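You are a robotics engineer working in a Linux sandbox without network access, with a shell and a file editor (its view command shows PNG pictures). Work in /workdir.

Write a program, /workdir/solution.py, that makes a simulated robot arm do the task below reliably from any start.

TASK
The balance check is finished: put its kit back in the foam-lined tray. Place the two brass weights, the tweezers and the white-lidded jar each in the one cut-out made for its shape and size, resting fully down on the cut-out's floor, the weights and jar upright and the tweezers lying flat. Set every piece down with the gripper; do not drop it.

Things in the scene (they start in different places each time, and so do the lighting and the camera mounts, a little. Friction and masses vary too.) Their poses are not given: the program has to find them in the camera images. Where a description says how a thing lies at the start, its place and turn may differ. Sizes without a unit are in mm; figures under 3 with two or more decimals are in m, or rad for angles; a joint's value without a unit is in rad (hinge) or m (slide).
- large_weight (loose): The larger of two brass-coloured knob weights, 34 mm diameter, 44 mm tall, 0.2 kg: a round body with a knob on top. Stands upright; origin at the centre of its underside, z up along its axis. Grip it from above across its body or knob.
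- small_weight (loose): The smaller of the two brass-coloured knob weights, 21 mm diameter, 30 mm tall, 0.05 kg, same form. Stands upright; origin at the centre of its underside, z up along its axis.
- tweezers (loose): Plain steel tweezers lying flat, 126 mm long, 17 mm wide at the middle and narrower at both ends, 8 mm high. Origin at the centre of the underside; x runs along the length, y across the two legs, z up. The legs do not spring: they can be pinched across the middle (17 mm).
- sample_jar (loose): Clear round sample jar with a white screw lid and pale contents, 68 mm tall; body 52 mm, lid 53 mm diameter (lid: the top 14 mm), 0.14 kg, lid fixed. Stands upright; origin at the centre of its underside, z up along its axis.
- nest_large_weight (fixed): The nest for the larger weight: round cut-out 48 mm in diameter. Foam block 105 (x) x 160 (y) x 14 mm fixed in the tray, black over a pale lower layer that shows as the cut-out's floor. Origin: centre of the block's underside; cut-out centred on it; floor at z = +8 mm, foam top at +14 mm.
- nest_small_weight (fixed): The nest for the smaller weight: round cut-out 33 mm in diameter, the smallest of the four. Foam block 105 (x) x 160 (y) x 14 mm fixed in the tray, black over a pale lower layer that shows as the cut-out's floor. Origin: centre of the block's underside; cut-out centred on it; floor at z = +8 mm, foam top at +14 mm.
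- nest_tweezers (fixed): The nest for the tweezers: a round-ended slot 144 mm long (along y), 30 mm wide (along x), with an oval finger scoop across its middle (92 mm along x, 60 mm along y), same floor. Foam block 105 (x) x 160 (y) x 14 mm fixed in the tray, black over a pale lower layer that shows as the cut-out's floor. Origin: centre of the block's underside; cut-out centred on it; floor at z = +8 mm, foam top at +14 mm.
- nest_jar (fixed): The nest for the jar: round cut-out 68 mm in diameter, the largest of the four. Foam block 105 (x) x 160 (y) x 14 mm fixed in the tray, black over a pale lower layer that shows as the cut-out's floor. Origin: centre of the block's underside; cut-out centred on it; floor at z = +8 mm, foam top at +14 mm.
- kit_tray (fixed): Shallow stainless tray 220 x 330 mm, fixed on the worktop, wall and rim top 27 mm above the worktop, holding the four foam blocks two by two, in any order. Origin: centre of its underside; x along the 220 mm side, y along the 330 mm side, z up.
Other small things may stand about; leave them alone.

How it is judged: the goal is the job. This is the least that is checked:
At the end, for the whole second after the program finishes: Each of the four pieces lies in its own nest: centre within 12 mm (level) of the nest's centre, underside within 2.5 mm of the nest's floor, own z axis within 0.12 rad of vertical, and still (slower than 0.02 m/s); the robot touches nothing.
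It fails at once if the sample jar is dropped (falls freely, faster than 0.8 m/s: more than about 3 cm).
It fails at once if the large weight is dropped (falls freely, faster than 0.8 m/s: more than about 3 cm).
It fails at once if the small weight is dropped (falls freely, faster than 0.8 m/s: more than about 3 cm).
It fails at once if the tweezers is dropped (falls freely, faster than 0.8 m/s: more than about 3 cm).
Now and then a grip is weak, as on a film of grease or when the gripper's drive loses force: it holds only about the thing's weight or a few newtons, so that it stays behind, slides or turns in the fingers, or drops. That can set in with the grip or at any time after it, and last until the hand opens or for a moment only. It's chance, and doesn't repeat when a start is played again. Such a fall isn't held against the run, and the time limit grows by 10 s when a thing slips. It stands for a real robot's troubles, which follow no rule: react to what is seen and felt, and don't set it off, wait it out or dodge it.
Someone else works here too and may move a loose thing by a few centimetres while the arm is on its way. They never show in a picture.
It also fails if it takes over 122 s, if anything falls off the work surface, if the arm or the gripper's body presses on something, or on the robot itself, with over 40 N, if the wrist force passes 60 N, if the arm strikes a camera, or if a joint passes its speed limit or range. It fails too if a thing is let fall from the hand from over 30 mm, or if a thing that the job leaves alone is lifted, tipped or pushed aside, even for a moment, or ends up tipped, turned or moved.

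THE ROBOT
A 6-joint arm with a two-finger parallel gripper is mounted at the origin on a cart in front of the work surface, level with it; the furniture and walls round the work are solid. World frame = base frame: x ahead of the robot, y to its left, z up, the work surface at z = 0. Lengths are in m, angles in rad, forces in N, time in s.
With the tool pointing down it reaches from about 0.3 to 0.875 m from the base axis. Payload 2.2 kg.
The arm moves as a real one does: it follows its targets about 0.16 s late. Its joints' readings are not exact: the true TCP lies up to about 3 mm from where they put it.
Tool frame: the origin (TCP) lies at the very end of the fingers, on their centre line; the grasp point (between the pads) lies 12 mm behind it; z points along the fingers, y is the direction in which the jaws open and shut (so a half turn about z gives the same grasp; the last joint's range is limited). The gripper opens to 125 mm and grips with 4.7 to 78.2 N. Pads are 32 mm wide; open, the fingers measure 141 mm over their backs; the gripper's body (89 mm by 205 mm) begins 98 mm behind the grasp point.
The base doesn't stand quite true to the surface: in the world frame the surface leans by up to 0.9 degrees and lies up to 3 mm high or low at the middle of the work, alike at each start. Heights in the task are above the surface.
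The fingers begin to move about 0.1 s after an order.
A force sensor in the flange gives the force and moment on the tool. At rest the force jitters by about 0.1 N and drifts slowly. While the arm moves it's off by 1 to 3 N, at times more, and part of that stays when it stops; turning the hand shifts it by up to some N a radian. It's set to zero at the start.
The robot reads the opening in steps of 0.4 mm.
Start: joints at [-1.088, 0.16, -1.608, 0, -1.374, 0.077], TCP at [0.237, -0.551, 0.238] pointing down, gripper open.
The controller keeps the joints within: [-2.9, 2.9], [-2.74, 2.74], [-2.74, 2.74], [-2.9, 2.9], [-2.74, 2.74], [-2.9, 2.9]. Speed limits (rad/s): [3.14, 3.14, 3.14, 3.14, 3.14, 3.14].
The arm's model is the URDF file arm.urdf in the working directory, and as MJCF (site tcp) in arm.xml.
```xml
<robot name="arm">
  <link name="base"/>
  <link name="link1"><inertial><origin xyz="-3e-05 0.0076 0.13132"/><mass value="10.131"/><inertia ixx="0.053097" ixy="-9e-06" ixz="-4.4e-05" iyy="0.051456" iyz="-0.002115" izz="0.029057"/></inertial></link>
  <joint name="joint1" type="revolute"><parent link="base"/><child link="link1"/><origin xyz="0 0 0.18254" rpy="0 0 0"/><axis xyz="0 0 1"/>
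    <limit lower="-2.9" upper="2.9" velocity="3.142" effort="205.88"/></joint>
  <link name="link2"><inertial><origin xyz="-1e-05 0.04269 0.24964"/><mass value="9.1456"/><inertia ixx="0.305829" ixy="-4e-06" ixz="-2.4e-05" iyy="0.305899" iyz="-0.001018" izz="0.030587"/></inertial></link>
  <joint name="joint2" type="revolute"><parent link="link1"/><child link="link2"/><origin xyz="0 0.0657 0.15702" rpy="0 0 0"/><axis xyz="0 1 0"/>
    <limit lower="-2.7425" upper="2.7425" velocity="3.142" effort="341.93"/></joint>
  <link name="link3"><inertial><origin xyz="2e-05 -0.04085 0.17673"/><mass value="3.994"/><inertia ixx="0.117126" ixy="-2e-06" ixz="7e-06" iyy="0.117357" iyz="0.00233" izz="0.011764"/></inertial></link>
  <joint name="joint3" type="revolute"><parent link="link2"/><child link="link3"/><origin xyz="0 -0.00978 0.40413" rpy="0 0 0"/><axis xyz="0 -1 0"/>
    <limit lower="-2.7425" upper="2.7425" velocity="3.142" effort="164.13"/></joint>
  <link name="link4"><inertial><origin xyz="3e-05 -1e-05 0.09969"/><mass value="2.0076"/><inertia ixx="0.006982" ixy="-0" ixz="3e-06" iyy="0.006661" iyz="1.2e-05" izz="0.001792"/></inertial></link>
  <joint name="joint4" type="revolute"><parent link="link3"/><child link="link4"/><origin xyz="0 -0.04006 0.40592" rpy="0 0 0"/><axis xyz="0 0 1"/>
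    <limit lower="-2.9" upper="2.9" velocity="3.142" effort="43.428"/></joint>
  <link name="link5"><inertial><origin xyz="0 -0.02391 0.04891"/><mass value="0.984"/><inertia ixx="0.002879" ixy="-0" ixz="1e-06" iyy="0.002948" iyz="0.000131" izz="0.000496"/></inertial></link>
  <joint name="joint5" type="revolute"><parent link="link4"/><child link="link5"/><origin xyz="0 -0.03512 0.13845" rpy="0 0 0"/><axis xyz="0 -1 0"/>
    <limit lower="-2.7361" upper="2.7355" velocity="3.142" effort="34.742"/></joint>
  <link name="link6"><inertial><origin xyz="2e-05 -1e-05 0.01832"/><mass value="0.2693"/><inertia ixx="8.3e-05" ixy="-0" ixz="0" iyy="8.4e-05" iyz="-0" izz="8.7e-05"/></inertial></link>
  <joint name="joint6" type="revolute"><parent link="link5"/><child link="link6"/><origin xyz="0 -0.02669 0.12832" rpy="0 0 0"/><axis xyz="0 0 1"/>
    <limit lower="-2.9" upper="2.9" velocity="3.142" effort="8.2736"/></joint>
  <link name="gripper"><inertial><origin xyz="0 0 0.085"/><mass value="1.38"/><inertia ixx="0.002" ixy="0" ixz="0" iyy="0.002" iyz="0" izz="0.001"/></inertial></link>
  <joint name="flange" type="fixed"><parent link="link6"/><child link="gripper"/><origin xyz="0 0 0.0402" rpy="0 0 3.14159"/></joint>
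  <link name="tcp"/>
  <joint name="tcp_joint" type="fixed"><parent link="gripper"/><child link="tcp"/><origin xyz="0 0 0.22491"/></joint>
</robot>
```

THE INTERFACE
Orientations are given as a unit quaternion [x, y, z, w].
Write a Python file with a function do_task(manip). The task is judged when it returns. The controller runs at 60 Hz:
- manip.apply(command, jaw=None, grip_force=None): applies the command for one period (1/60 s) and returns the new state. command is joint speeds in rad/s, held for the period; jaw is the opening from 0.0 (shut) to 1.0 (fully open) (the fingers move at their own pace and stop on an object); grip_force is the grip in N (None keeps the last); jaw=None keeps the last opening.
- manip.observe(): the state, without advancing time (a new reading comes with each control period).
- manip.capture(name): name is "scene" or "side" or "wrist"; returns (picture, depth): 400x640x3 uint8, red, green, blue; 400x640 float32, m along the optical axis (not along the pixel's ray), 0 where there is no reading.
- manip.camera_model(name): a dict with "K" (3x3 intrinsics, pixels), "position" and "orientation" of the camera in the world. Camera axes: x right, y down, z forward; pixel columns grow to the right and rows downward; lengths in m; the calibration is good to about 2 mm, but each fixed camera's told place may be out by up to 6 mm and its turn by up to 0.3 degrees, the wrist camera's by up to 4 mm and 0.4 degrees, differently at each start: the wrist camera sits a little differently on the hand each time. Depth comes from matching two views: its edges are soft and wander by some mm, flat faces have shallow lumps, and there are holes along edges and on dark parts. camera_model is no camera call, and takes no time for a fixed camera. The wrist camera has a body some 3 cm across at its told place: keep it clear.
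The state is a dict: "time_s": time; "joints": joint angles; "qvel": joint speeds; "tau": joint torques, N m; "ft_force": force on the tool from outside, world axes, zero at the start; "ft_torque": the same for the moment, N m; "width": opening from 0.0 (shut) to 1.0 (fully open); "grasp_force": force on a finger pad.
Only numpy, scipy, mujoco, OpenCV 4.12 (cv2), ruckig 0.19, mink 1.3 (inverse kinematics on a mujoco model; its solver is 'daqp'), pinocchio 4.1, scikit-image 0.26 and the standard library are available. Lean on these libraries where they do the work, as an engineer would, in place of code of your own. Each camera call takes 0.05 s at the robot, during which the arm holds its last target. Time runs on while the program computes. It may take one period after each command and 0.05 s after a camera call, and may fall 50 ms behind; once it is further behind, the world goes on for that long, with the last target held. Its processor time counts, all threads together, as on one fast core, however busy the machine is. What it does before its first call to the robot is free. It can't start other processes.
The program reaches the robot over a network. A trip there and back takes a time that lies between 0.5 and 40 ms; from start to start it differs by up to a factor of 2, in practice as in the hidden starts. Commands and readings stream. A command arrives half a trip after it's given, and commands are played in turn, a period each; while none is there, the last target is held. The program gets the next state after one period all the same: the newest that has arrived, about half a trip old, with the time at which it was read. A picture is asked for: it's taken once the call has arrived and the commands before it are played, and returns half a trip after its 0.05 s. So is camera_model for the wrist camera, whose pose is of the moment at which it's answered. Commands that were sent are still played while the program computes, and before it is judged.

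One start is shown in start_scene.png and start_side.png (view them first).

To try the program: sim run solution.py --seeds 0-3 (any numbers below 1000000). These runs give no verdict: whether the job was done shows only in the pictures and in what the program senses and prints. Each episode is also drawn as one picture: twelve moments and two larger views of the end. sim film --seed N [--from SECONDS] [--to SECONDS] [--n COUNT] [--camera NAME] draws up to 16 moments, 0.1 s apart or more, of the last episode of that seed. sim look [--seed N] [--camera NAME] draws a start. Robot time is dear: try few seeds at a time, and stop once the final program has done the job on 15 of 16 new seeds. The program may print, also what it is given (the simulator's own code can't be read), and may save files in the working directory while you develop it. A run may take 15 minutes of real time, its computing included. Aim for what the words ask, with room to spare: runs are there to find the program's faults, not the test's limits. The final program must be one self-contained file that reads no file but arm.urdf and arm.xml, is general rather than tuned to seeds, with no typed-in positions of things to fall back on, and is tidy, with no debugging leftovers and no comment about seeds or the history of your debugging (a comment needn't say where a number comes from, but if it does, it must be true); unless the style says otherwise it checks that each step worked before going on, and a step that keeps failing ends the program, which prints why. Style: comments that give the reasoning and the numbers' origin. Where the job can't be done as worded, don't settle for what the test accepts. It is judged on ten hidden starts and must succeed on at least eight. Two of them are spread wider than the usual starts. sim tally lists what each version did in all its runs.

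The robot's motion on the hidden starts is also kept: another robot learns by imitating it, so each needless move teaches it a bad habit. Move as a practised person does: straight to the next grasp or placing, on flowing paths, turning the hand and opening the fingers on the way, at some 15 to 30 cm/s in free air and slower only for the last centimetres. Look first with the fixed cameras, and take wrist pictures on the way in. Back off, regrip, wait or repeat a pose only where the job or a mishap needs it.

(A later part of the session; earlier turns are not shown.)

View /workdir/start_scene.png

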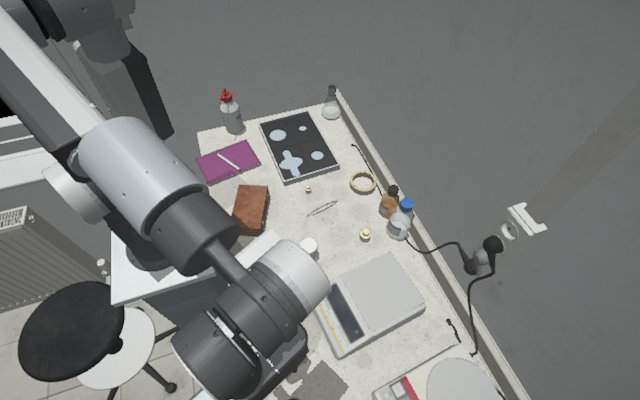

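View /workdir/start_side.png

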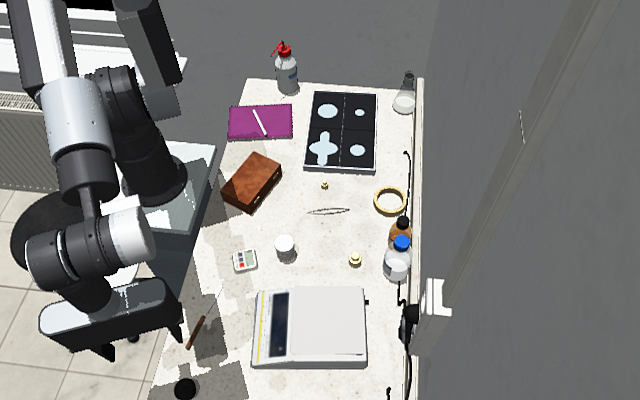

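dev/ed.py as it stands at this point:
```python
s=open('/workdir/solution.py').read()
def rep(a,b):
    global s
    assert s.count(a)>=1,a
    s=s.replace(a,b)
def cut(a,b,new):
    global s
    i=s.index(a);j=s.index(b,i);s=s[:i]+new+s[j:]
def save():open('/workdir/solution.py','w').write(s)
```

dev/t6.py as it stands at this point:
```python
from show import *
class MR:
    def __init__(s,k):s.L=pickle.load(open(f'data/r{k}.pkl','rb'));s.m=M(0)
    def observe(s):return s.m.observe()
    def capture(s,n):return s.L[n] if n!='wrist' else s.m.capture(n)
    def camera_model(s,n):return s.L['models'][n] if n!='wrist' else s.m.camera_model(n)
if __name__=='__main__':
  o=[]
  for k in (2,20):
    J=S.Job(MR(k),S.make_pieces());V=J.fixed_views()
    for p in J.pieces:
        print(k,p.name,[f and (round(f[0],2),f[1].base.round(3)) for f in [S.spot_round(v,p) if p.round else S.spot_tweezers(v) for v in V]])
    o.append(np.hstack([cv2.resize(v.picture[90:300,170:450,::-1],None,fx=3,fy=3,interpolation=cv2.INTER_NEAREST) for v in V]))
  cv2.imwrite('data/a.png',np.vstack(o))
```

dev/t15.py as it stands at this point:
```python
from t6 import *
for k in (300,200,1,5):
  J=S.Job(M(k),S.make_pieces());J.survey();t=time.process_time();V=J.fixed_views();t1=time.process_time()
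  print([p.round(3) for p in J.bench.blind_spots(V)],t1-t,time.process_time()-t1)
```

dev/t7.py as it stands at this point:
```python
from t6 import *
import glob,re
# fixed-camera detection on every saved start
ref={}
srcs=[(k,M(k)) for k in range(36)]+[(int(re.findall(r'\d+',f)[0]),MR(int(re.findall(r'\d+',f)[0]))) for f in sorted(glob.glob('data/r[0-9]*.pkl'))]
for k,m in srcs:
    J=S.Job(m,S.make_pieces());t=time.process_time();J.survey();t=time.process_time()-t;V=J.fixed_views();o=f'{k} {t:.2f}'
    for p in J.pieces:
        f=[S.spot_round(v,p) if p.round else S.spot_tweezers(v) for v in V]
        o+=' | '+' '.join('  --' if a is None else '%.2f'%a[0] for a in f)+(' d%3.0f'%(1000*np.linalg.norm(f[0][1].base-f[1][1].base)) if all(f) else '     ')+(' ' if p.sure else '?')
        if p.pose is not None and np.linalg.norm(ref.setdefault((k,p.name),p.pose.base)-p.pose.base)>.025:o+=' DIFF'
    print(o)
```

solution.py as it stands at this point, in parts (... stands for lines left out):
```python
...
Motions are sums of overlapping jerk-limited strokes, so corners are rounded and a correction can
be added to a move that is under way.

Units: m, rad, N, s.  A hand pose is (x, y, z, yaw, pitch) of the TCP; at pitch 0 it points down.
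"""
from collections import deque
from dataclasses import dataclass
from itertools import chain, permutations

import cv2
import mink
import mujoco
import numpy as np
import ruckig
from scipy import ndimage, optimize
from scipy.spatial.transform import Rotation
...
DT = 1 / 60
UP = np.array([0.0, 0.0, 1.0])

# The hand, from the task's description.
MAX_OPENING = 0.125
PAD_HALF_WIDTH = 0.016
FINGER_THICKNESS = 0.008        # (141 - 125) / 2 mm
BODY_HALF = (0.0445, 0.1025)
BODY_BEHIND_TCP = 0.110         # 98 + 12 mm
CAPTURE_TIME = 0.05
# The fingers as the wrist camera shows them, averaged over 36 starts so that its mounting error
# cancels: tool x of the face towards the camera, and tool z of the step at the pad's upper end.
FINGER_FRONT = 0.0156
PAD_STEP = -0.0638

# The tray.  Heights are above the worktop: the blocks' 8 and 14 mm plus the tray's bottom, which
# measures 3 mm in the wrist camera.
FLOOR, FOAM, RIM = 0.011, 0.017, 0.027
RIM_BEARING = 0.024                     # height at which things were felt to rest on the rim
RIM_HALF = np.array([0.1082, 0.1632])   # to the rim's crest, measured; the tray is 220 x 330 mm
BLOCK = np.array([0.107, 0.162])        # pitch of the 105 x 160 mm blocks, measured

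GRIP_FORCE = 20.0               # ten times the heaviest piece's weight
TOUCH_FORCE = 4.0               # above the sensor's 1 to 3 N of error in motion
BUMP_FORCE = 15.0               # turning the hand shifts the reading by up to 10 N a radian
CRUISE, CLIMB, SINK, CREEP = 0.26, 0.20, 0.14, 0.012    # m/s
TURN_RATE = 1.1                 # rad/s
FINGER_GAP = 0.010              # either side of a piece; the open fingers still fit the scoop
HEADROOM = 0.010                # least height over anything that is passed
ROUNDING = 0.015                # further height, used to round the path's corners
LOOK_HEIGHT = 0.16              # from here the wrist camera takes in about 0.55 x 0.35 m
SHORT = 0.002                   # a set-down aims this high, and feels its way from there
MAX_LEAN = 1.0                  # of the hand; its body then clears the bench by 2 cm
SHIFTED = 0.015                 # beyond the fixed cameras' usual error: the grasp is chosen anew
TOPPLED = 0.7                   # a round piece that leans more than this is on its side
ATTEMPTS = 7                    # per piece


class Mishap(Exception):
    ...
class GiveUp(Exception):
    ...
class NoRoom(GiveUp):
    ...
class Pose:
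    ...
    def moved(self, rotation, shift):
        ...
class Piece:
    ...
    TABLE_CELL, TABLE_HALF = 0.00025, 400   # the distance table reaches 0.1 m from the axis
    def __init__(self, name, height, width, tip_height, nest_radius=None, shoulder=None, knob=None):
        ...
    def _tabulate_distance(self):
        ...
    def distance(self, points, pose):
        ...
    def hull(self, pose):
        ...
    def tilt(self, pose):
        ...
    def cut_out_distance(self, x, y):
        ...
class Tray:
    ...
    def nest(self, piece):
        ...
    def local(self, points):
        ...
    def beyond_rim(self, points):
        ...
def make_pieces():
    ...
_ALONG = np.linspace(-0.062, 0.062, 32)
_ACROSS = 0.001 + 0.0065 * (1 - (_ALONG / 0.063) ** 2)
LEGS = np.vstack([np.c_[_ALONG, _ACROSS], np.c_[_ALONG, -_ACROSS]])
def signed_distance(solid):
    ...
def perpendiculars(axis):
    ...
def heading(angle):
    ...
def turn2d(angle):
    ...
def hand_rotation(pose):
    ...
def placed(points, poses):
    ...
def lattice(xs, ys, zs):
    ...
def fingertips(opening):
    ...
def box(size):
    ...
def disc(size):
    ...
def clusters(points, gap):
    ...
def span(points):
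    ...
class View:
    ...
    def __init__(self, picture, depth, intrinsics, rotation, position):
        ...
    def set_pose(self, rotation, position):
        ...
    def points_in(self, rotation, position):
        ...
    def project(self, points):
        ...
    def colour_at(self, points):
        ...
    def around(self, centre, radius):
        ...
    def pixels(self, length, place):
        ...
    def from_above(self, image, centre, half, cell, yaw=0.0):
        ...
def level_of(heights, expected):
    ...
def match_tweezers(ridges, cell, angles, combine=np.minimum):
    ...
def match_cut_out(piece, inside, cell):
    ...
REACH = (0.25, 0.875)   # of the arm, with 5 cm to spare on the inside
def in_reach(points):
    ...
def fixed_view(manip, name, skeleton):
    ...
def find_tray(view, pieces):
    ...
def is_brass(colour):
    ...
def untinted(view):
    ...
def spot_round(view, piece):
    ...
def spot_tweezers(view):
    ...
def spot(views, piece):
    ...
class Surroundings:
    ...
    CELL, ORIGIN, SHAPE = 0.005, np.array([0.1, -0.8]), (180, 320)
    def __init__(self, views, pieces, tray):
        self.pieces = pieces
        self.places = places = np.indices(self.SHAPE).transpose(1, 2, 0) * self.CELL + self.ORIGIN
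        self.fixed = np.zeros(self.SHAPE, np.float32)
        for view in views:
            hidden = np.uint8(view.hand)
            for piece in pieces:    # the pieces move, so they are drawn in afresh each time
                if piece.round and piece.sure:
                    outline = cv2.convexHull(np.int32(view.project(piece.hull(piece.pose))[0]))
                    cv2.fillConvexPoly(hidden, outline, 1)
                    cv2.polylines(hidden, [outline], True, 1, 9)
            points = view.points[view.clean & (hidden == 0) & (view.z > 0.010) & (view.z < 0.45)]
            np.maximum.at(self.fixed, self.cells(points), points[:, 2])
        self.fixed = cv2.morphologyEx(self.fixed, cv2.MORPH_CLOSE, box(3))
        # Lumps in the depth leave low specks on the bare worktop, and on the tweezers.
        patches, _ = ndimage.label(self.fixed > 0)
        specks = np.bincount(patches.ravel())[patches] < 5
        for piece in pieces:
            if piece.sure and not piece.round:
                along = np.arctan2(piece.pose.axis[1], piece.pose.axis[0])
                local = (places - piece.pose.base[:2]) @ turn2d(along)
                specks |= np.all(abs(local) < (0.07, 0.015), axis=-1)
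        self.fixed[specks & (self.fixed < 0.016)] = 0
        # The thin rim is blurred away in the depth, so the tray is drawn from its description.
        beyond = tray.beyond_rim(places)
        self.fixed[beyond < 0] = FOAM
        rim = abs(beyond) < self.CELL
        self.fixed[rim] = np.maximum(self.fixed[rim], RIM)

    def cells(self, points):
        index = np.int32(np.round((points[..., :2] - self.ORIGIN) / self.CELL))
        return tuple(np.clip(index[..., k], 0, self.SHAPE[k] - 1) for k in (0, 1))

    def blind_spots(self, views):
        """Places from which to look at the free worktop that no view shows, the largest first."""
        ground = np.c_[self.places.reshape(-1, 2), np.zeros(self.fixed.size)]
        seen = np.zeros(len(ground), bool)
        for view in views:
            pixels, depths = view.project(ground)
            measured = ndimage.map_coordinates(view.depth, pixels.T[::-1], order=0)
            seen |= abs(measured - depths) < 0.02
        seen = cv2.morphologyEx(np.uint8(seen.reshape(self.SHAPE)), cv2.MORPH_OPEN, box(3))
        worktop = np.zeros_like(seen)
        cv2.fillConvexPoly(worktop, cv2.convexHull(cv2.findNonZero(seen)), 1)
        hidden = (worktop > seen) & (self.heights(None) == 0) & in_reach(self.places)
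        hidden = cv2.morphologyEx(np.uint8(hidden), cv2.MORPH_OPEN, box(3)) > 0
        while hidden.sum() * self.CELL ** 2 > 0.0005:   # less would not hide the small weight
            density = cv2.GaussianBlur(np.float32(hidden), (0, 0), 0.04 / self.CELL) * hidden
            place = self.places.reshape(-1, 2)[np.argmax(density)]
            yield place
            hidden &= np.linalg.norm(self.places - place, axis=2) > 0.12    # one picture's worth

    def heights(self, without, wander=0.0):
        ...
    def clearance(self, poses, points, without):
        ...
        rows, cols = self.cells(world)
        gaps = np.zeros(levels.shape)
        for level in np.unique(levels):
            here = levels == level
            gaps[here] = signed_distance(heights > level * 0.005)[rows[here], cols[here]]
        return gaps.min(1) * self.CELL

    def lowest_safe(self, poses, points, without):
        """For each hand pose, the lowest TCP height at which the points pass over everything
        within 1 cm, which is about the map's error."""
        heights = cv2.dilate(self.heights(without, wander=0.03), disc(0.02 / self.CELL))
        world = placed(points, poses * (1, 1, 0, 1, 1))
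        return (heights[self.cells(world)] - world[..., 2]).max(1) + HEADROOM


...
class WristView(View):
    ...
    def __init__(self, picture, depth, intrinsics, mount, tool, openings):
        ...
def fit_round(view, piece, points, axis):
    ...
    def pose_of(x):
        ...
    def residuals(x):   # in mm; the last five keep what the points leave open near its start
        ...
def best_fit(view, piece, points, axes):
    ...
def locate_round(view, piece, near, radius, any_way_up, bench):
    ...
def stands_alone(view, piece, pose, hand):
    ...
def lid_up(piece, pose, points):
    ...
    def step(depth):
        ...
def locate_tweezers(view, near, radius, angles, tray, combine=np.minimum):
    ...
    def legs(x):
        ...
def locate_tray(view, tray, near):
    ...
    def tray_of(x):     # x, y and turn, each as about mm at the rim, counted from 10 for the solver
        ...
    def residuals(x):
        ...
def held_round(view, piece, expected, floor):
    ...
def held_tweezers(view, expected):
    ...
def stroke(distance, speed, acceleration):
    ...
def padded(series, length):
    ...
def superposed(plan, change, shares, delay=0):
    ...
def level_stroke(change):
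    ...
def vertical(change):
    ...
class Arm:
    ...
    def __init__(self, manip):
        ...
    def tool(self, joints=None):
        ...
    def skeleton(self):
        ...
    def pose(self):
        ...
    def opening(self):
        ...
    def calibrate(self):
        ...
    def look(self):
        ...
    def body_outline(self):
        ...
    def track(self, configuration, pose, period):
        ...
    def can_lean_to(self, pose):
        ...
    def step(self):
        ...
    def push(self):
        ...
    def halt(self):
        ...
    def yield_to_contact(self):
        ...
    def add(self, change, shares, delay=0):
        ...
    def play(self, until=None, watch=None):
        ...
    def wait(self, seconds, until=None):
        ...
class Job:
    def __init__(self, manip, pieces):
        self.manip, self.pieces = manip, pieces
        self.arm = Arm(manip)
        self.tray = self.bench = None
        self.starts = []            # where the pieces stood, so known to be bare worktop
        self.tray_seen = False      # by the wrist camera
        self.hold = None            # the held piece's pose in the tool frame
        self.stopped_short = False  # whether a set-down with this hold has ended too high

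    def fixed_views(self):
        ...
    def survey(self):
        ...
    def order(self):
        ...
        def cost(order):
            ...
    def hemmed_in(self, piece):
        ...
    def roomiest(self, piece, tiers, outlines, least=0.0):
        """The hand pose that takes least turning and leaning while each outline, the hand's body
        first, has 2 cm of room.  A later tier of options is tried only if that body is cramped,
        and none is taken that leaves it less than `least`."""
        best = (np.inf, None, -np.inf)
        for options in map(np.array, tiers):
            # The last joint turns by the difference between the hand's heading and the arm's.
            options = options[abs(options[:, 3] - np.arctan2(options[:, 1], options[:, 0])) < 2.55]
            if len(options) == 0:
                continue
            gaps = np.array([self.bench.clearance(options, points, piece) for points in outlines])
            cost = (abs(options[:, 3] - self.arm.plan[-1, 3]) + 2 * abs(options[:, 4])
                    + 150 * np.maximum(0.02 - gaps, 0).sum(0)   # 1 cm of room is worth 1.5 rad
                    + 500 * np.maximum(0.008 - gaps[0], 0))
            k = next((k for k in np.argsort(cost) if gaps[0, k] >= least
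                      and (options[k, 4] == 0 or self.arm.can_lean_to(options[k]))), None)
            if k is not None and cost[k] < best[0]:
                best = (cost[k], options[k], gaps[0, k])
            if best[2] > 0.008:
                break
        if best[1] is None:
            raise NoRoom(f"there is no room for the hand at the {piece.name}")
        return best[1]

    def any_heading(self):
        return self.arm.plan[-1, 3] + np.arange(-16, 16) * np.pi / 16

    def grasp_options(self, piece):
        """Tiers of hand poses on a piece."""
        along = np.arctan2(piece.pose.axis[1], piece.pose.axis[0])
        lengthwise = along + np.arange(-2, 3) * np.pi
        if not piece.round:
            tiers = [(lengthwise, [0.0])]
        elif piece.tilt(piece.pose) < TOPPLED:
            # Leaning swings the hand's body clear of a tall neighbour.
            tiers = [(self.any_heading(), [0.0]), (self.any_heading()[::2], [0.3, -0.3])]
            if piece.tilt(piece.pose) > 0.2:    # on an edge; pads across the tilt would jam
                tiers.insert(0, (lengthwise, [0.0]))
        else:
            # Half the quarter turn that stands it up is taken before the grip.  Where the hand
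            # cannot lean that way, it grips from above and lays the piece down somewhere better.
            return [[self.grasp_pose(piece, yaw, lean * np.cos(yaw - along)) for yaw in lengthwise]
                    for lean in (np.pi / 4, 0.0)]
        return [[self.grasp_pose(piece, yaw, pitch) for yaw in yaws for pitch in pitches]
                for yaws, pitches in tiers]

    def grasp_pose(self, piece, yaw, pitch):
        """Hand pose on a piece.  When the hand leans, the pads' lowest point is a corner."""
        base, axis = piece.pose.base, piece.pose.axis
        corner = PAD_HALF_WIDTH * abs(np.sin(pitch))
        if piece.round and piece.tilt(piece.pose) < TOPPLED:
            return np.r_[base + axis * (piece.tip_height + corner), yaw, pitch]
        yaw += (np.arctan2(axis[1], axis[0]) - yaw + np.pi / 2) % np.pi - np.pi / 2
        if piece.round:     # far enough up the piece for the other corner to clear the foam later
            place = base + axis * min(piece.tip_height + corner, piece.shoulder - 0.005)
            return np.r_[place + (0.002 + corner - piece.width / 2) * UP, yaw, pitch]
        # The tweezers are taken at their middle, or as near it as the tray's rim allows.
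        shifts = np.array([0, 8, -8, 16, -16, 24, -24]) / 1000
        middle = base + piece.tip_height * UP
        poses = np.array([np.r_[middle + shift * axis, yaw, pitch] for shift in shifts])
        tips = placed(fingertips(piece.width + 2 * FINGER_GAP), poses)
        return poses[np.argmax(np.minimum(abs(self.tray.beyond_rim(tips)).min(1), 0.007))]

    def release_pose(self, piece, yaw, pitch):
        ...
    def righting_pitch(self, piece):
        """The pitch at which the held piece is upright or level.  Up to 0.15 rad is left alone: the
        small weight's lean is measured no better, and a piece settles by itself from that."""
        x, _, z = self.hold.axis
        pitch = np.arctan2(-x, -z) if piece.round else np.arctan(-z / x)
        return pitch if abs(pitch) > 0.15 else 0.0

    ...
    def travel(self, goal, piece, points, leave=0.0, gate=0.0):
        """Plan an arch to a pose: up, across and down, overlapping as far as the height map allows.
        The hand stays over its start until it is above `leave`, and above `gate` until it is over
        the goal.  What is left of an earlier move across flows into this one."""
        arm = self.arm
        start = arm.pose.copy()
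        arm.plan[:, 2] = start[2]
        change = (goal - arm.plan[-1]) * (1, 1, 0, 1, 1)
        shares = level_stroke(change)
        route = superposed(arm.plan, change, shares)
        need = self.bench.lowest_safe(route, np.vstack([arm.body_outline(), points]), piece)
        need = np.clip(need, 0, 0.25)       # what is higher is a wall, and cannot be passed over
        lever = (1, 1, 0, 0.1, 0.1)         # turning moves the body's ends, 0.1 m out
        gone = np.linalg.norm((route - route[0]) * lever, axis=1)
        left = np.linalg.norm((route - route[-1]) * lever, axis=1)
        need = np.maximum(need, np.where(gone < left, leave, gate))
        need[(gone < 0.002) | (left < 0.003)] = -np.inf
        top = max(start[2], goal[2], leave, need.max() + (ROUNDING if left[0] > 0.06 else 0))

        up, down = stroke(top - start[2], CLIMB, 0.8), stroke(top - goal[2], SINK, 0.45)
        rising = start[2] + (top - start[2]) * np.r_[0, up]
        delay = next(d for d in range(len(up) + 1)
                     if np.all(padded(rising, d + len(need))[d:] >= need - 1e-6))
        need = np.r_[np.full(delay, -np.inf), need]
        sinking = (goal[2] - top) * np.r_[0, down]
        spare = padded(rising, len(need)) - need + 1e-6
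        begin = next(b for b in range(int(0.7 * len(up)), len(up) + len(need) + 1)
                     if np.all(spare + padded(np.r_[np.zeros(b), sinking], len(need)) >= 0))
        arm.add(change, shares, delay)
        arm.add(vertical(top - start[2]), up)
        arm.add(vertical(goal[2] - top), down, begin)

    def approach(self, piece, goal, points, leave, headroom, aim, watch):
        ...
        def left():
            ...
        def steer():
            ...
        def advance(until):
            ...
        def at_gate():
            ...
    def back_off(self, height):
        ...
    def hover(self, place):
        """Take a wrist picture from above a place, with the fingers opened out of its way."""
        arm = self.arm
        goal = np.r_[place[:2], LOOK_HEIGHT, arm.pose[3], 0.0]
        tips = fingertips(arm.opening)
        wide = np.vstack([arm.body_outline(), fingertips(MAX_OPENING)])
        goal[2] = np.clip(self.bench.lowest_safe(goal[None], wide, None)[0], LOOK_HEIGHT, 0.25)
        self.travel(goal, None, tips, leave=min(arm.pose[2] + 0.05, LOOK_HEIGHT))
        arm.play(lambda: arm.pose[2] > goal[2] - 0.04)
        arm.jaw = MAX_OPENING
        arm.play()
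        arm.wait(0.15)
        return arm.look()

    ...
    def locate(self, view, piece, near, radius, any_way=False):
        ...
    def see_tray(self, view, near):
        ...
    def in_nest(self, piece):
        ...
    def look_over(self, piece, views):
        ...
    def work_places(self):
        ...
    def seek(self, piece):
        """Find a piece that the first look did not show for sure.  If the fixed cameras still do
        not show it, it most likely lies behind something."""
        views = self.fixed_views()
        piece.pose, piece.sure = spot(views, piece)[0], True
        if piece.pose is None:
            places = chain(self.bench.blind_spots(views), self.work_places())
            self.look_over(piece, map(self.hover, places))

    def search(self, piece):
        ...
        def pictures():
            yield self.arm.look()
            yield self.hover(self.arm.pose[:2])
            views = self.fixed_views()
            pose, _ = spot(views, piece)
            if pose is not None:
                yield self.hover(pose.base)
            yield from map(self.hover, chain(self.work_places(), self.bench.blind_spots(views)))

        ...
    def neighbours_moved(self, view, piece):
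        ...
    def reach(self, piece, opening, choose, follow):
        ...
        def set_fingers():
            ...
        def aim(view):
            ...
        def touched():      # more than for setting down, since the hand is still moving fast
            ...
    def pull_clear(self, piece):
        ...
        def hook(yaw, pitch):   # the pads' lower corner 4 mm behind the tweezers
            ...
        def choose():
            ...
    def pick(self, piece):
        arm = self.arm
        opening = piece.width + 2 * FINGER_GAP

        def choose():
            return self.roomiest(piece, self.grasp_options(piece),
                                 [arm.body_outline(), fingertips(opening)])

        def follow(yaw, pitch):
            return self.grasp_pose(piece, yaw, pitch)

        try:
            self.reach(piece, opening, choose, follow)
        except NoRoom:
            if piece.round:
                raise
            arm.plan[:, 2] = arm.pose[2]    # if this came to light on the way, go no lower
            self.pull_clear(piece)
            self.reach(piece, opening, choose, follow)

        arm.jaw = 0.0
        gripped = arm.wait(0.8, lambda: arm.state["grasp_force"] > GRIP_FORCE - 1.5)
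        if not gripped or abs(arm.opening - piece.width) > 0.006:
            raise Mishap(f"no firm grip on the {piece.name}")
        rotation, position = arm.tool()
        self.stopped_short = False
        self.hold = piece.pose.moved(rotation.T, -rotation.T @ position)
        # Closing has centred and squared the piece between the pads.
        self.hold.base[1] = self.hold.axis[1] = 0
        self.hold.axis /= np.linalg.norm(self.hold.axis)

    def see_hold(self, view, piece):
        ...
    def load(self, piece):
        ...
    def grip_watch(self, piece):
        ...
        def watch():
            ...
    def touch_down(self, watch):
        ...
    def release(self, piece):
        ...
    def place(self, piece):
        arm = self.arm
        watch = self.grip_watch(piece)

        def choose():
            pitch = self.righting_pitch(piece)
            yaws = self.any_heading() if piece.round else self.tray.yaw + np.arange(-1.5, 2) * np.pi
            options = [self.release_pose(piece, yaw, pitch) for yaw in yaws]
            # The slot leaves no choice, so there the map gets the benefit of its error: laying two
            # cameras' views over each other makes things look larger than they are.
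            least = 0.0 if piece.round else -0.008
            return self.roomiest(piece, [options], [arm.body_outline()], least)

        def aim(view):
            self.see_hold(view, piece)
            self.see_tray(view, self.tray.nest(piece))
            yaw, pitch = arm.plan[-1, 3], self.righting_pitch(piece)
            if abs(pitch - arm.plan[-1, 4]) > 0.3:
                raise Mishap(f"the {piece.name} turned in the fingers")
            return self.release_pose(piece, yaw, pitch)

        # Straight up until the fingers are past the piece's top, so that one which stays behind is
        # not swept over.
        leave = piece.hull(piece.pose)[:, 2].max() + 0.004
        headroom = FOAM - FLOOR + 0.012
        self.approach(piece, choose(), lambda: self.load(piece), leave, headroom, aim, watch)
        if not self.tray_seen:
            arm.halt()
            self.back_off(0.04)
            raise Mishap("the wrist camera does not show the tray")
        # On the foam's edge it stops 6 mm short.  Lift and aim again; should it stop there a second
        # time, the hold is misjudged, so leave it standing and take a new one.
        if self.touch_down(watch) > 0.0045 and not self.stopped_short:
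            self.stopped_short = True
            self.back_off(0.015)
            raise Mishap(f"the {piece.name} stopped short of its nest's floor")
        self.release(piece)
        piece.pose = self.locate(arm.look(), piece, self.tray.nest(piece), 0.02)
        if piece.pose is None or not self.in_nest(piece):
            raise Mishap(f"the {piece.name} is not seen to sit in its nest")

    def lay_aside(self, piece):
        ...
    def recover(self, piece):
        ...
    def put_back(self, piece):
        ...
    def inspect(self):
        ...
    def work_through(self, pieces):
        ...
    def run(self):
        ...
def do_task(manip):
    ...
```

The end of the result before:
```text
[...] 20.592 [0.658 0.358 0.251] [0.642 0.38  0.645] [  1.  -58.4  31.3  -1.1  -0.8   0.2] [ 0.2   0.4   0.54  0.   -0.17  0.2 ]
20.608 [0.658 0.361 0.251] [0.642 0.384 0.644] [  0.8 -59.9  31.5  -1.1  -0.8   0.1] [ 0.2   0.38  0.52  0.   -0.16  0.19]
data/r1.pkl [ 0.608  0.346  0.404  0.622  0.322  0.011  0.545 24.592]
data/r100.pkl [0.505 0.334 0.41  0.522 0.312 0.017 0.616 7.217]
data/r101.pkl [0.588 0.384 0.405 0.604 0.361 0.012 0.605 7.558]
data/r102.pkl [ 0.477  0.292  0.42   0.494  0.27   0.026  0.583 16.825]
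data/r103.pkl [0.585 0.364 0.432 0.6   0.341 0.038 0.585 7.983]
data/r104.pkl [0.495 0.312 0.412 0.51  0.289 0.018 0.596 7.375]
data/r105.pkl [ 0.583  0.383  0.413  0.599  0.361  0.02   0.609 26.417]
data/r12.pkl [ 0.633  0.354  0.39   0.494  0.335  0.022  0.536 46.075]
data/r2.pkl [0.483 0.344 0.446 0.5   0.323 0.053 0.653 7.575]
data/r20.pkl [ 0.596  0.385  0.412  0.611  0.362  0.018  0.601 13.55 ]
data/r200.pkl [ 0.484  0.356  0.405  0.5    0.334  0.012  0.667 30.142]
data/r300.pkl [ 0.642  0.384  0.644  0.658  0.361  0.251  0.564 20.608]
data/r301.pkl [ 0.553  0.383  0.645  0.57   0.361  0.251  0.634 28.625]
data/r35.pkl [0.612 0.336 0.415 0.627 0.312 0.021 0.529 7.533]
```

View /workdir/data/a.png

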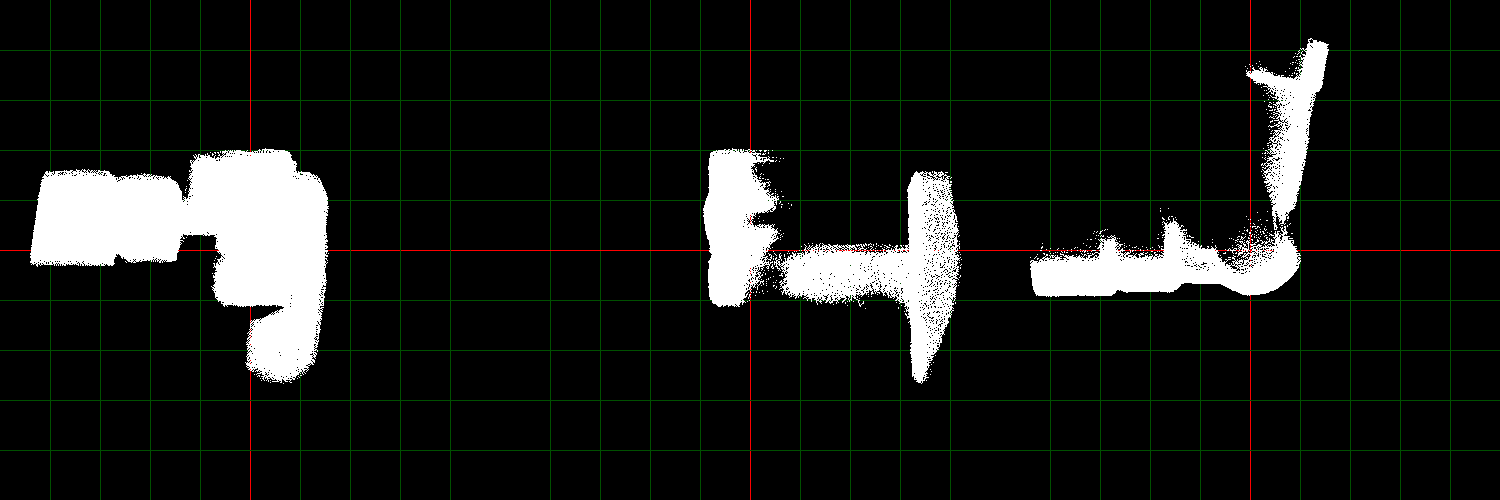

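```bash
cd /workdir; cp solution.py dev/before_wall.py; cat > dev/e1.py <<'E'
from ed import *
rep('''CAPTURE_TIME = 0.05
''','''WRIST_BEHIND_TCP = 0.393        # to the fifth joint's axis, in the arm's model
CAPTURE_TIME = 0.05
''')
rep('''HEADROOM = 0.010 ''','''WALL_GAP = 0.020                # left to the wrist; the fixed cameras place a wall to about 1 cm
HEADROOM = 0.010 ''')
rep('''        self.pieces = pieces
        self.places =''','''        self.views, self.pieces = views, pieces
        self.places =''')
rep('''        self.fixed[rim] = np.maximum(self.fixed[rim], RIM)
''','''        self.fixed[rim] = np.maximum(self.fixed[rim], RIM)
        self.from_walls = signed_distance(self.fixed > 0.28) * self.CELL    # over any bottle
''')
cut("    def blind_spots(self, views):","        seen = cv2.morph",'''    def blind_spots(self, views, near):
        """Places on the free worktop that neither these views nor the first ones show: first the
        large patches close to `near`."""
        ground = np.c_[self.places.reshape(-1, 2), np.zeros(self.fixed.size)]
        seen = np.zeros(len(ground), bool)
        for view in self.views + views:
            pixels, depths = view.project(ground)
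            measured = ndimage.map_coordinates(view.depth, pixels.T[::-1], order=0)
            seen |= abs(measured - depths) < 0.02
''')
cut("        while hidden.sum()","            place = self.places.reshape",'''        weight = np.exp(-np.linalg.norm(self.places - near[:2], axis=2) / 0.1)
        while hidden.sum() * self.CELL ** 2 > 0.0003:   # less would not hide the small weight
            density = cv2.GaussianBlur(hidden * weight, (0, 0), 0.04 / self.CELL) * hidden
''')
rep('''    def lowest_safe(self, poses, points, without):''','''    def wall_gap(self, poses):
        """For each hand pose, the room between the walls and the arm's wrist.  In the depth images
        its housing is about 10 cm thick, and sticks out 13 cm to the arm's left."""
        wrist = placed(np.array([[0, 0, -WRIST_BEHIND_TCP]]), poses)[..., :2]
        left = wrist[..., ::-1] * (-1, 1) / np.linalg.norm(wrist, axis=-1, keepdims=True)
        return self.from_walls[self.cells(wrist + left * [[0], [0.04], [0.08]])].min(1) - 0.05

    def lowest_safe(self, poses, points, without):''')
rep('''        self.stopped_short = False  # whether''','''        self.grip_pitch = 0.0       # of the hand when it took this hold
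        self.stopped_short = False  # whether''')
rep('''        first, has 2 cm of room.  A later tier of options is tried only if that body is cramped,
        and none is taken that leaves it less than `least`."""''','''        first, has 2 cm of room.  A later tier of options is tried only if that body is cramped,
        and none is taken that leaves it less than `least`, or has the wrist at a wall."""''')
rep('''            if len(options) == 0:
                continue
            gaps = np.array([self.bench.clearance(options, points, piece) for points in outlines])
''','''            if len(options) == 0:
                continue
            gaps = np.array([self.bench.clearance(options, points, piece) for points in outlines])
            walls = self.bench.wall_gap(options)
            gaps[0] = np.where(walls > 0, np.minimum(gaps[0], walls), -1)
''')
cut("    def grasp_options(self, piece):","        else:\n            # Half the quarter",'''    def release_headings(self, piece):
        return self.any_heading() if piece.round else self.tray.yaw + np.arange(-1.5, 2) * np.pi

    def lean_at_nest(self, piece):
        """The least lean of the hand that keeps the wrist off the walls at a piece's nest, and the
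        heading that it goes towards."""
        yaws = self.release_headings(piece)
        for lean in np.arange(6) * 0.04:
            gaps = self.bench.wall_gap(np.array([np.r_[self.tray.nest(piece), yaw, lean]
                                                 for yaw in yaws]))
            if gaps.max() > WALL_GAP:
                break
        return lean, np.angle(np.exp(1j * yaws[gaps > gaps.max() - 0.006]).sum())

    def grasp_options(self, piece):
        """Tiers of hand poses on a piece.  A lean that is needed at the nest is taken before the
        grip, so that the piece arrives level."""
        along = np.arctan2(piece.pose.axis[1], piece.pose.axis[0])
        lengthwise = along + np.arange(-2, 3) * np.pi
        lean, away = self.lean_at_nest(piece)

        def from_above(yaws):
            return [(yaw, np.copysign(lean, np.cos(yaw - away))) for yaw in yaws]

        if not piece.round:
            tiers = [from_above(lengthwise)]
        elif piece.tilt(piece.pose) < TOPPLED:
            # Leaning further swings the hand's body clear of a tall neighbour.
            tiers = [from_above(self.any_heading()), product(self.any_heading()[::2], [0.3, -0.3])]
            if piece.tilt(piece.pose) > 0.2:    # on an edge; pads across the tilt would jam
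                tiers.insert(0, from_above(lengthwise))
''')
cut('''            return [[self.grasp_pose(piece, yaw, lean * np.cos''','''    def grasp_pose''','''            tiers = [[(yaw, pitch * np.cos(yaw - along)) for yaw in lengthwise]
                     for pitch in (np.pi / 4, 0.0)]
        return [[self.grasp_pose(piece, yaw, pitch) for yaw, pitch in tier] for tier in tiers]

''')
rep("from itertools import chain, permutations","from itertools import chain, permutations, product")
rep("middle = base + piece.tip_height * UP","middle = base + (piece.tip_height + corner) * UP")
rep('''        """The pitch at which the held piece is upright or level.  Up to 0.15 rad is left alone: the
        small weight's lean is measured no better, and a piece settles by itself from that."""''','''        """The pitch at which the held piece is upright or level.  Up to 0.15 rad off the pitch of
        the grip is left alone: the small weight's lean is measured no better, and a piece settles
        by itself from that."""''')
rep("return pitch if abs(pitch) > 0.15 else 0.0","return pitch if abs(pitch - self.grip_pitch) > 0.15 else self.grip_pitch")
rep('''        self.stopped_short = False
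        self.hold = piece''','''        self.grip_pitch, self.stopped_short = arm.pose[4], False
        self.hold = piece''')
rep('''            yaws = self.any_heading() if piece.round else self.tray.yaw + np.arange(-1.5, 2) * np.pi
            options = [self.release_pose(piece, yaw, pitch) for yaw in yaws]
''','''            options = [self.release_pose(piece, yaw, pitch) for yaw in self.release_headings(piece)]
''')
cut('''            yaw, pitch = arm.plan[-1, 3], self.righting_pitch(piece)''','''        # Straight up until''','''            goal = self.release_pose(piece, arm.plan[-1, 3], self.righting_pitch(piece))
            turn = abs(goal[4] - arm.plan[-1, 4])
            if turn > 0.3 or (turn > 0.01 and self.bench.wall_gap(goal[None])[0] < WALL_GAP / 2):
                raise Mishap(f"the {piece.name} turned in the fingers")
            return goal

''')
cut('''        """Take a wrist picture from above a place''','''        arm.play(lambda: arm.pose[2] > goal[2] - 0.04)''','''        """Take a wrist picture from above a place, or from as near it as walls and tall things
        allow, with the fingers opened out of its way."""
        arm = self.arm
        steps = np.arange(-6, 7) * 0.025
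        shifts = lattice(steps, steps, [0])[:, :2]
        goals = np.array([np.r_[place[:2] + shift, 0, arm.pose[3], 0] for shift in shifts])
        wide = np.vstack([arm.body_outline(), fingertips(MAX_OPENING)])
        goals[:, 2] = np.maximum(self.bench.lowest_safe(goals, wide, None), LOOK_HEIGHT)
        free = (goals[:, 2] < CEILING) & (self.bench.wall_gap(goals) > WALL_GAP) & in_reach(goals)
        if not free.any():
            return arm.look()
        goal = goals[free][np.argmin(np.linalg.norm(shifts[free], axis=1) + goals[free, 2])]
        self.travel(goal, None, fingertips(arm.opening), min(arm.pose[2] + 0.05, LOOK_HEIGHT))
''')
rep("need = np.clip(need, 0, 0.25)       # what is higher is a wall, and cannot be passed over","need = np.clip(need, 0, CEILING)")
rep('''SHORT = 0.002 ''','''CEILING = 0.25                  # what the fingers do not pass over at this height is a wall
SHORT = 0.002 ''')
rep('''            places = chain(self.bench.blind_spots(views), self.work_places())
''','''            # The kit lies together, so the search begins near the other pieces' places.
            near = np.mean(self.starts or [self.tray.centre], axis=0)
            places = chain(self.bench.blind_spots(views, near), self.work_places())
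''')
rep('''            yield from map(self.hover, chain(self.work_places(), self.bench.blind_spots(views)))
''','''            yield from map(self.hover, self.work_places())
            yield from map(self.hover, self.bench.blind_spots(views, self.arm.pose))
''')
save()
E
(cd dev; python e1.py); awk 'length>100' solution.py; cat > dev/t15.py <<'E'
from t6 import *
import glob,re
srcs=[(k,M(k)) for k in range(36)]+[(int(re.findall(r'\d+',f)[0]),MR(int(re.findall(r'\d+',f)[0]))) for f in sorted(glob.glob('data/r[0-9]*.pkl'))]
for k,m in srcs:
    J=S.Job(m,S.make_pieces());J.survey();o=f'{k} contactgap {1000*J.bench.wall_gap(np.array([[.658,.363,0,0,0]]))[0]:.0f}';t=time.process_time()
    for P in J.order():
        if not P.sure:continue
        try:
            g=J.roomiest(P,J.grasp_options(P),[J.arm.body_outline(),S.fingertips(P.width+.02)])
        except S.NoRoom:o+=' | NOROOM';continue
        J.arm.plan=g[None];R=S.hand_rotation(g);J.hold=P.pose.moved(R.T,-R.T@g[:3]);J.grip_pitch=g[4]
        for _ in range(10):J.arm.track(J.arm.target,g,1.)
        try:r=J.roomiest(P,[[J.release_pose(P,y,J.righting_pitch(P)) for y in J.release_headings(P)]],[J.arm.body_outline()],0 if P.round else -.008)
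        except S.NoRoom:o+=' | NOROOM2';continue
        o+=f' | {P.name[:3]} y{r[1]*1000:.0f} {g[3]:5.2f}>{r[3]:5.2f} p{r[4]:5.2f} w{1000*J.bench.wall_gap(r[None])[0]:3.0f} b{1000*J.bench.clearance(r[None],J.arm.body_outline(),P)[0]:3.0f}'
        J.arm.plan=r[None];P.pose=S.Pose(J.tray.nest(P),P.pose.axis);P.done=True
    print(o)
J=S.Job(M(300),S.make_pieces());J.survey();print([p.round(3) for p in J.bench.blind_spots([],np.mean(J.starts,0))])
E
python dev/t15.py
```

```text
0 contactgap -13 | lar y286 -1.17>-1.17 p 0.00 w 62 b 62 | sma y307 -0.97>-0.97 p 0.00 w 47 b 68 | jar y127 -0.97>-0.97 p 0.00 w178 b116 | twe y148 -2.23>-1.76 p 0.00 w199 b208
1 contactgap -13 | lar y159 -1.17>-1.17 p 0.00 w 98 b 32 | sma y299 -1.17>-1.17 p 0.00 w 52 b 78 | jar y139 -1.17>-1.17 p 0.00 w202 b138 | twe y318  0.00>-1.39 p-0.00 w 32 b 19
2 contactgap -3 | jar y334 -1.17>-1.17 p 0.00 w 28 b 58 | lar y157 -1.17>-1.17 p 0.00 w158 b 92 | sma y317 -0.58>-0.58 p 0.00 w 41 b 35
3 contactgap -13 | sma y335 -1.17>-1.17 p 0.04 w 28 b 37 | twe y332 -1.12>-1.54 p 0.04 w 32 b 61 | jar y173 -1.54>-1.54 p 0.00 w132 b 72 | lar y170 -1.54>-1.54 p 0.00 w174 b182
4 contactgap -18 | jar y307 -1.17>-1.17 p 0.00 w 47 b 72 | sma y129 -1.75>-1.75 p 0.00 w168 b108 | lar y147 -2.15>-2.15 p 0.00 w197 b181 | twe y289 -2.58>-1.74 p 0.00 w 62 b 67
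5 contactgap -8 | twe y168  0.21> 1.49 p-0.00 w162 b108 | lar y338  1.49> 1.49 p-0.04 w 28 b 33 | sma y177 -0.08>-0.08 p-0.00 w168 b160 | jar y330 -0.08>-0.08 p 0.00 w 28 b 38
6 contactgap -13 | sma y175 -1.17>-1.17 p 0.00 w132 b 68 | jar y342 -1.17>-1.17 p 0.04 w 28 b 45 | twe y180 -0.84>-1.62 p-0.00 w168 b182 | lar y336 -1.62>-1.82 p 0.04 w 32 b 34
7 contactgap -11 | twe y234 -0.56>-1.68 p-0.00 w118 b127 | jar y73 -2.07>-2.07 p 0.00 w274 b216 | lar y62 -2.07>-2.07 p 0.00 w170 b108 | sma y223 -2.07>-2.07 p 0.00 w128 b 98
8 contactgap -22 | sma y310 -1.17>-1.17 p 0.00 w 37 b 48 | lar y137 -1.17>-1.17 p 0.00 w202 b165 | jar y149 -1.17>-1.17 p 0.00 w122 b 62 | twe y298 -1.47>-1.46 p 0.00 w 52 b 84
9 contactgap -8 | sma y159 -0.38>-0.38 p 0.00 w112 b 58 | jar y320 -0.38>-0.38 p 0.00 w 36 b 46 | twe y146 -0.07>-1.45 p-0.00 w194 b159 | lar y307 -1.45>-1.45 p 0.00 w 48 b 85
10 contactgap -10 | twe y338 -0.70>-1.71 p-0.00 w 22 b 50 | lar y178 -1.71>-1.71 p 0.00 w172 b193 | jar y163 -1.71>-1.71 p 0.00 w162 b108 | sma y323 -1.71>-1.71 p 0.00 w 31 b 40
11 contactgap -22 | sma y156 -1.17>-1.17 p 0.00 w184 b207 | lar y315 -1.17>-1.17 p 0.00 w 32 b 58 | twe y296 -2.09>-1.75 p 0.00 w 46 b 61 | jar y137 -0.38>-0.38 p 0.00 w162 b108
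12 contactgap -13 | sma y332 -1.17>-1.17 p 0.04 w 35 b 52 | twe y158 -0.07> 1.45 p-0.00 w172 b112 | lar y171  1.45> 1.45 p 0.00 w173 b182 | jar y318  1.45> 1.45 p 0.00 w 29 b 43
13 contactgap -13 | lar y319 -1.17>-1.17 p 0.00 w 32 b 30 | sma y157 -0.77>-0.77 p 0.00 w146 b 88 | twe y168 -0.77>-1.67 p-0.00 w179 b192 | jar y329 -1.67>-1.67 p 0.00 w 29 b 72
14 contactgap -18 | sma y138 -0.38>-0.38 p 0.00 w202 b164 | lar y313 -0.38>-0.38 p 0.00 w 33 b 38 | jar y153 -0.38>-0.38 p 0.00 w112 b 58 | twe y298 -0.21>-1.42 p-0.00 w 57 b 88
15 contactgap -16 | lar y322 -1.17>-1.17 p 0.00 w 28 b 35 | sma y163 -1.17>-1.17 p 0.00 w168 b108 | jar y182 -1.17>-1.17 p 0.00 w168 b198 | twe y341 -1.33>-1.75 p 0.04 w 28 b 46
16 contactgap -22 | jar y257 -1.17>-1.17 p 0.00 w 89 b 92 | twe y95 -1.61>-1.64 p 0.00 w162 b103 | lar y102 -0.06>-0.06 p 0.00 w238 b205 | sma y264 -0.06>-0.06 p 0.00 w 83 b 96
17 contactgap -15 | twe y352 -0.91>-1.62 p 0.08 w 28 b 22 | sma y358  1.33> 1.33 p-0.08 w 22 b 24 | jar y190  1.33> 1.33 p 0.00 w152 b 92 | lar y196  1.33> 1.33 p 0.00 w148 b158
18 contactgap -12 | sma y272 -0.58>-0.58 p 0.00 w 82 b 61 | twe y289 -0.07> 1.40 p-0.00 w 67 b 78 | lar y130  1.40> 1.40 p 0.00 w223 b212 | jar y112  1.40> 1.40 p 0.00 w162 b108
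19 contactgap -13 | lar y314 -1.17>-1.17 p 0.00 w 35 b 33 | twe y333 -0.84>-1.74 p-0.00 w 22 b 48 | sma y155 -1.74>-1.74 p 0.00 w153 b 92 | jar y173 -1.74>-1.74 p 0.00 w174 b195
20 contactgap -18 | twe y191 -1.68>-1.56 p 0.00 w151 b173 | lar y354 -1.76>-1.95 p 0.08 w 20 b 37 | jar y192 -1.95>-1.95 p 0.00 w132 b 69 | sma y353 -1.95>-1.76 p 0.08 w 23 b 52
21 contactgap -13 | lar y308 -1.17>-1.17 p 0.00 w 42 b 40 | jar y148 -1.17>-1.17 p 0.00 w163 b103 | twe y166  0.07> 1.41 p-0.00 w182 b192 | sma y325  0.62> 0.62 p 0.00 w 32 b 38
22 contactgap -9 | twe y320 -0.42>-1.51 p-0.00 w 38 b 56 | jar y158 -1.51>-1.51 p 0.00 w191 b202 | sma y165 -1.51>-1.51 p 0.00 w152 b 98 | lar y327 -0.52>-0.52 p 0.00 w 31 b 28
23 contactgap -18 | twe y145 -0.56>-1.72 p-0.00 w202 b202 | sma y289 -1.72>-1.72 p 0.00 w 60 b 72 | lar y305 -1.72>-1.72 p 0.00 w 47 b 74 | jar y128 -1.72>-1.72 p 0.00 w158 b100
24 contactgap -22 | twe y151 -0.35>-1.57 p-0.00 w122 b 72 | jar y313 -1.57>-1.57 p 0.00 w 32 b 75 | lar y151 -1.57>-1.57 p 0.00 w182 b178 | sma y313 -0.98>-0.98 p 0.00 w 25 b 30
25 contactgap -18 | lar y143 -1.17>-1.17 p 0.00 w158 b 98 | sma y305 -1.36>-1.36 p 0.00 w 42 b 50 | jar y149 -1.36>-1.36 p 0.00 w196 b202 | twe y311 -2.09>-1.63 p 0.00 w 39 b 59
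26 contactgap -10 | jar y352 -1.36>-1.36 p 0.04 w 21 b 48 | sma y182 -1.95>-1.95 p 0.00 w172 b167 | lar y191 -1.95>-1.95 p 0.00 w148 b 88 | twe y343 -2.58>-1.48 p 0.04 w 33 b 39
27 contactgap -8 | twe y191  0.35> 1.50 p-0.00 w158 b172 | sma y344  1.50> 1.50 p-0.04 w 22 b 29 | jar y183  2.08> 2.08 p 0.00 w146 b 88 | lar y352  2.08> 2.08 p-0.04 w 17 b 28
28 contactgap -7 | jar y300 -1.17>-1.17 p 0.00 w 57 b 89 | sma y141 -1.17>-1.17 p 0.00 w208 b189 | twe y121 -1.95>-1.76 p-0.00 w144 b 88 | lar y280 -0.38>-0.38 p-0.00 w 72 b 43
29 contactgap -18 | lar y217 -1.36>-1.36 p 0.00 w128 b 98 | jar y66 -1.36>-1.36 p 0.00 w272 b218 | sma y56 -1.36>-1.36 p 0.00 w172 b112 | twe y227 -1.61>-1.66 p-0.00 w117 b128
30 contactgap -13 | sma y345 -1.17>-1.17 p 0.04 w 22 b 37 | lar y183 -1.17>-1.17 p 0.00 w138 b 78 | twe y179 -0.98>-1.54 p-0.00 w168 b188 | jar y341 -1.54>-1.54 p 0.04 w 29 b 64
31 contactgap -18 | lar y327 -1.17>-1.17 p 0.00 w 22 b 48 | jar y165 -1.17>-1.17 p 0.00 w179 b198 | sma y164 -1.17>-1.17 p 0.00 w156 b 88 | twe y326 -0.14>-1.58 p-0.00 w 25 b 40
32 contactgap -13 | sma y325 -1.17>-1.17 p 0.00 w 25 b 33 | lar y164 -0.58>-0.58 p 0.00 w148 b 98 | twe y333 -0.07> 1.50 p-0.04 w 32 b 38 | jar y171  1.50> 1.50 p 0.00 w173 b192
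33 contactgap -13 | jar y173 -1.17>-1.17 p 0.00 w174 b212 | twe y334 -0.56>-1.67 p-0.00 w 24 b 44 | lar y162 -1.67>-1.67 p 0.00 w168 b108 | sma y323 -1.67>-1.67 p 0.00 w 28 b 50
34 contactgap -16 | lar y168 -1.17>-1.17 p 0.00 w178 b152 | sma y336 -1.17>-1.17 p 0.04 w 22 b 18 | jar y174 -1.17>-1.17 p 0.00 w103 b 42 | twe y330 -1.19>-1.52 p-0.00 w 28 b 62
35 contactgap -24 | lar y313 -1.17>-1.17 p 0.00 w 22 b 22 | jar y154 -1.17>-1.17 p 0.00 w 90 b 30 | sma y135 -1.17>-1.17 p 0.00 w192 b132 | NOROOM
1 contactgap -13 | twe y317  0.00>-1.39 p-0.00 w 32 b 22 | sma y299 -1.39>-1.39 p 0.00 w 52 b 90 | jar y139 -1.39>-1.39 p 0.00 w202 b143 | lar y158 -1.39>-1.39 p 0.00 w 98 b 38
100 contactgap -18 | twe y305 -0.63>-1.75 p-0.00 w 44 b 81 | jar y126 -1.75>-1.75 p 0.00 w152 b 98 | sma y145 -1.75>-1.75 p 0.00 w198 b202 | lar y285 -1.75>-1.75 p 0.00 w 57 b 70
101 contactgap -22 | twe y351 -1.68>-1.53 p 0.08 w 22 b 22 | jar y189 -1.92>-1.92 p 0.00 w130 b 70 | lar y184 -2.71>-2.12 p 0.00 w158 b156 | sma y346 -2.12>-1.92 p 0.04 w 21 b 42
102 contactgap -28 | sma y92 -1.17>-1.17 p 0.00 w242 b198 | jar y245 -1.17>-1.17 p 0.00 w 89 b 78 | lar y83 -1.17>-1.17 p 0.00 w152 b 92 | NOROOM
103 contactgap -18 | jar y346 -1.17>-1.17 p 0.08 w 28 b 42 | sma y185 -1.17>-1.17 p 0.00 w128 b 62 | lar y330 -1.17>-1.17 p 0.00 w 22 b 48 | NOROOM
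104 contactgap -17 | sma y294 -1.17>-1.17 p 0.00 w 53 b 82 | twe y118 -1.68>-1.72 p 0.00 w158 b 98 | jar y134 -1.72>-1.72 p 0.00 w209 b202 | lar y278 -1.72>-1.72 p 0.00 w 67 b 73
105 contactgap -15 | twe y198 -1.82>-1.56 p 0.00 w142 b 92 | sma y359 -1.56>-1.56 p 0.08 w 22 b 30 | jar y197 -0.78>-0.78 p 0.00 w148 b168 | lar y360 -0.78>-0.97 p 0.12 w 30 b 22
12 contactgap -13 | sma y332 -1.17>-1.17 p 0.04 w 36 b 52 | twe y158 -0.07> 1.45 p-0.00 w172 b112 | lar y171  1.45> 1.45 p 0.00 w174 b181 | jar y318  1.45> 1.45 p 0.00 w 32 b 48
2 contactgap -3 | jar y333 -1.17>-1.17 p 0.00 w 32 b 58 | lar y156 -2.34>-2.15 p 0.00 w162 b 98 | sma y316 -0.58>-0.58 p 0.00 w 42 b 37
20 contactgap -20 | twe y192 -1.68>-1.56 p 0.00 w152 b177 | lar y355 -1.76>-1.76 p 0.12 w 32 b 22 | jar y193 -1.76>-1.76 p 0.00 w132 b 72 | sma y354 -1.76>-1.76 p 0.08 w 25 b 48
200 contactgap -8 | sma y180 -0.77>-0.77 p 0.00 w172 b188 | jar y166 -0.77>-0.77 p 0.00 w158 b103 | lar y327 -0.77>-0.77 p 0.00 w 32 b 29 | NOROOM
300 contactgap -15 | jar y300 -1.17>-1.17 p 0.00 w 47 b 78 | sma y139 -1.17>-1.17 p 0.00 w202 b188 | lar y128 -1.17>-1.17 p 0.00 w142 b 82
301 contactgap -13 | sma y201 -1.17>-1.17 p 0.00 w148 b 92 | twe y343 -2.30>-1.40 p 0.04 w 28 b 49 | jar y183 -1.40>-1.40 p 0.00 w162 b198 | lar y361 -0.02> 1.15 p-0.08 w 20 b 22
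35 contactgap -28 | lar y313 -1.17>-1.17 p 0.00 w 27 b 22 | jar y154 -1.17>-1.17 p 0.00 w 88 b 28 | sma y135 -1.17>-1.17 p 0.00 w192 b132 | NOROOM
[array([ 0.545, -0.305]), array([ 0.39, -0.23]), array([0.3 , 0.03]), array([ 0.755, -0.165]), array([ 0.67 , -0.375]), array([ 0.615, -0.055]), array([ 0.37 , -0.605]), array([ 0.21, -0.47]), array([ 0.51 , -0.645]), array([0.605, 0.39 ]), array([ 0.24 , -0.595]), array([0.74, 0.43]), array([0.475, 0.4  ])]
```

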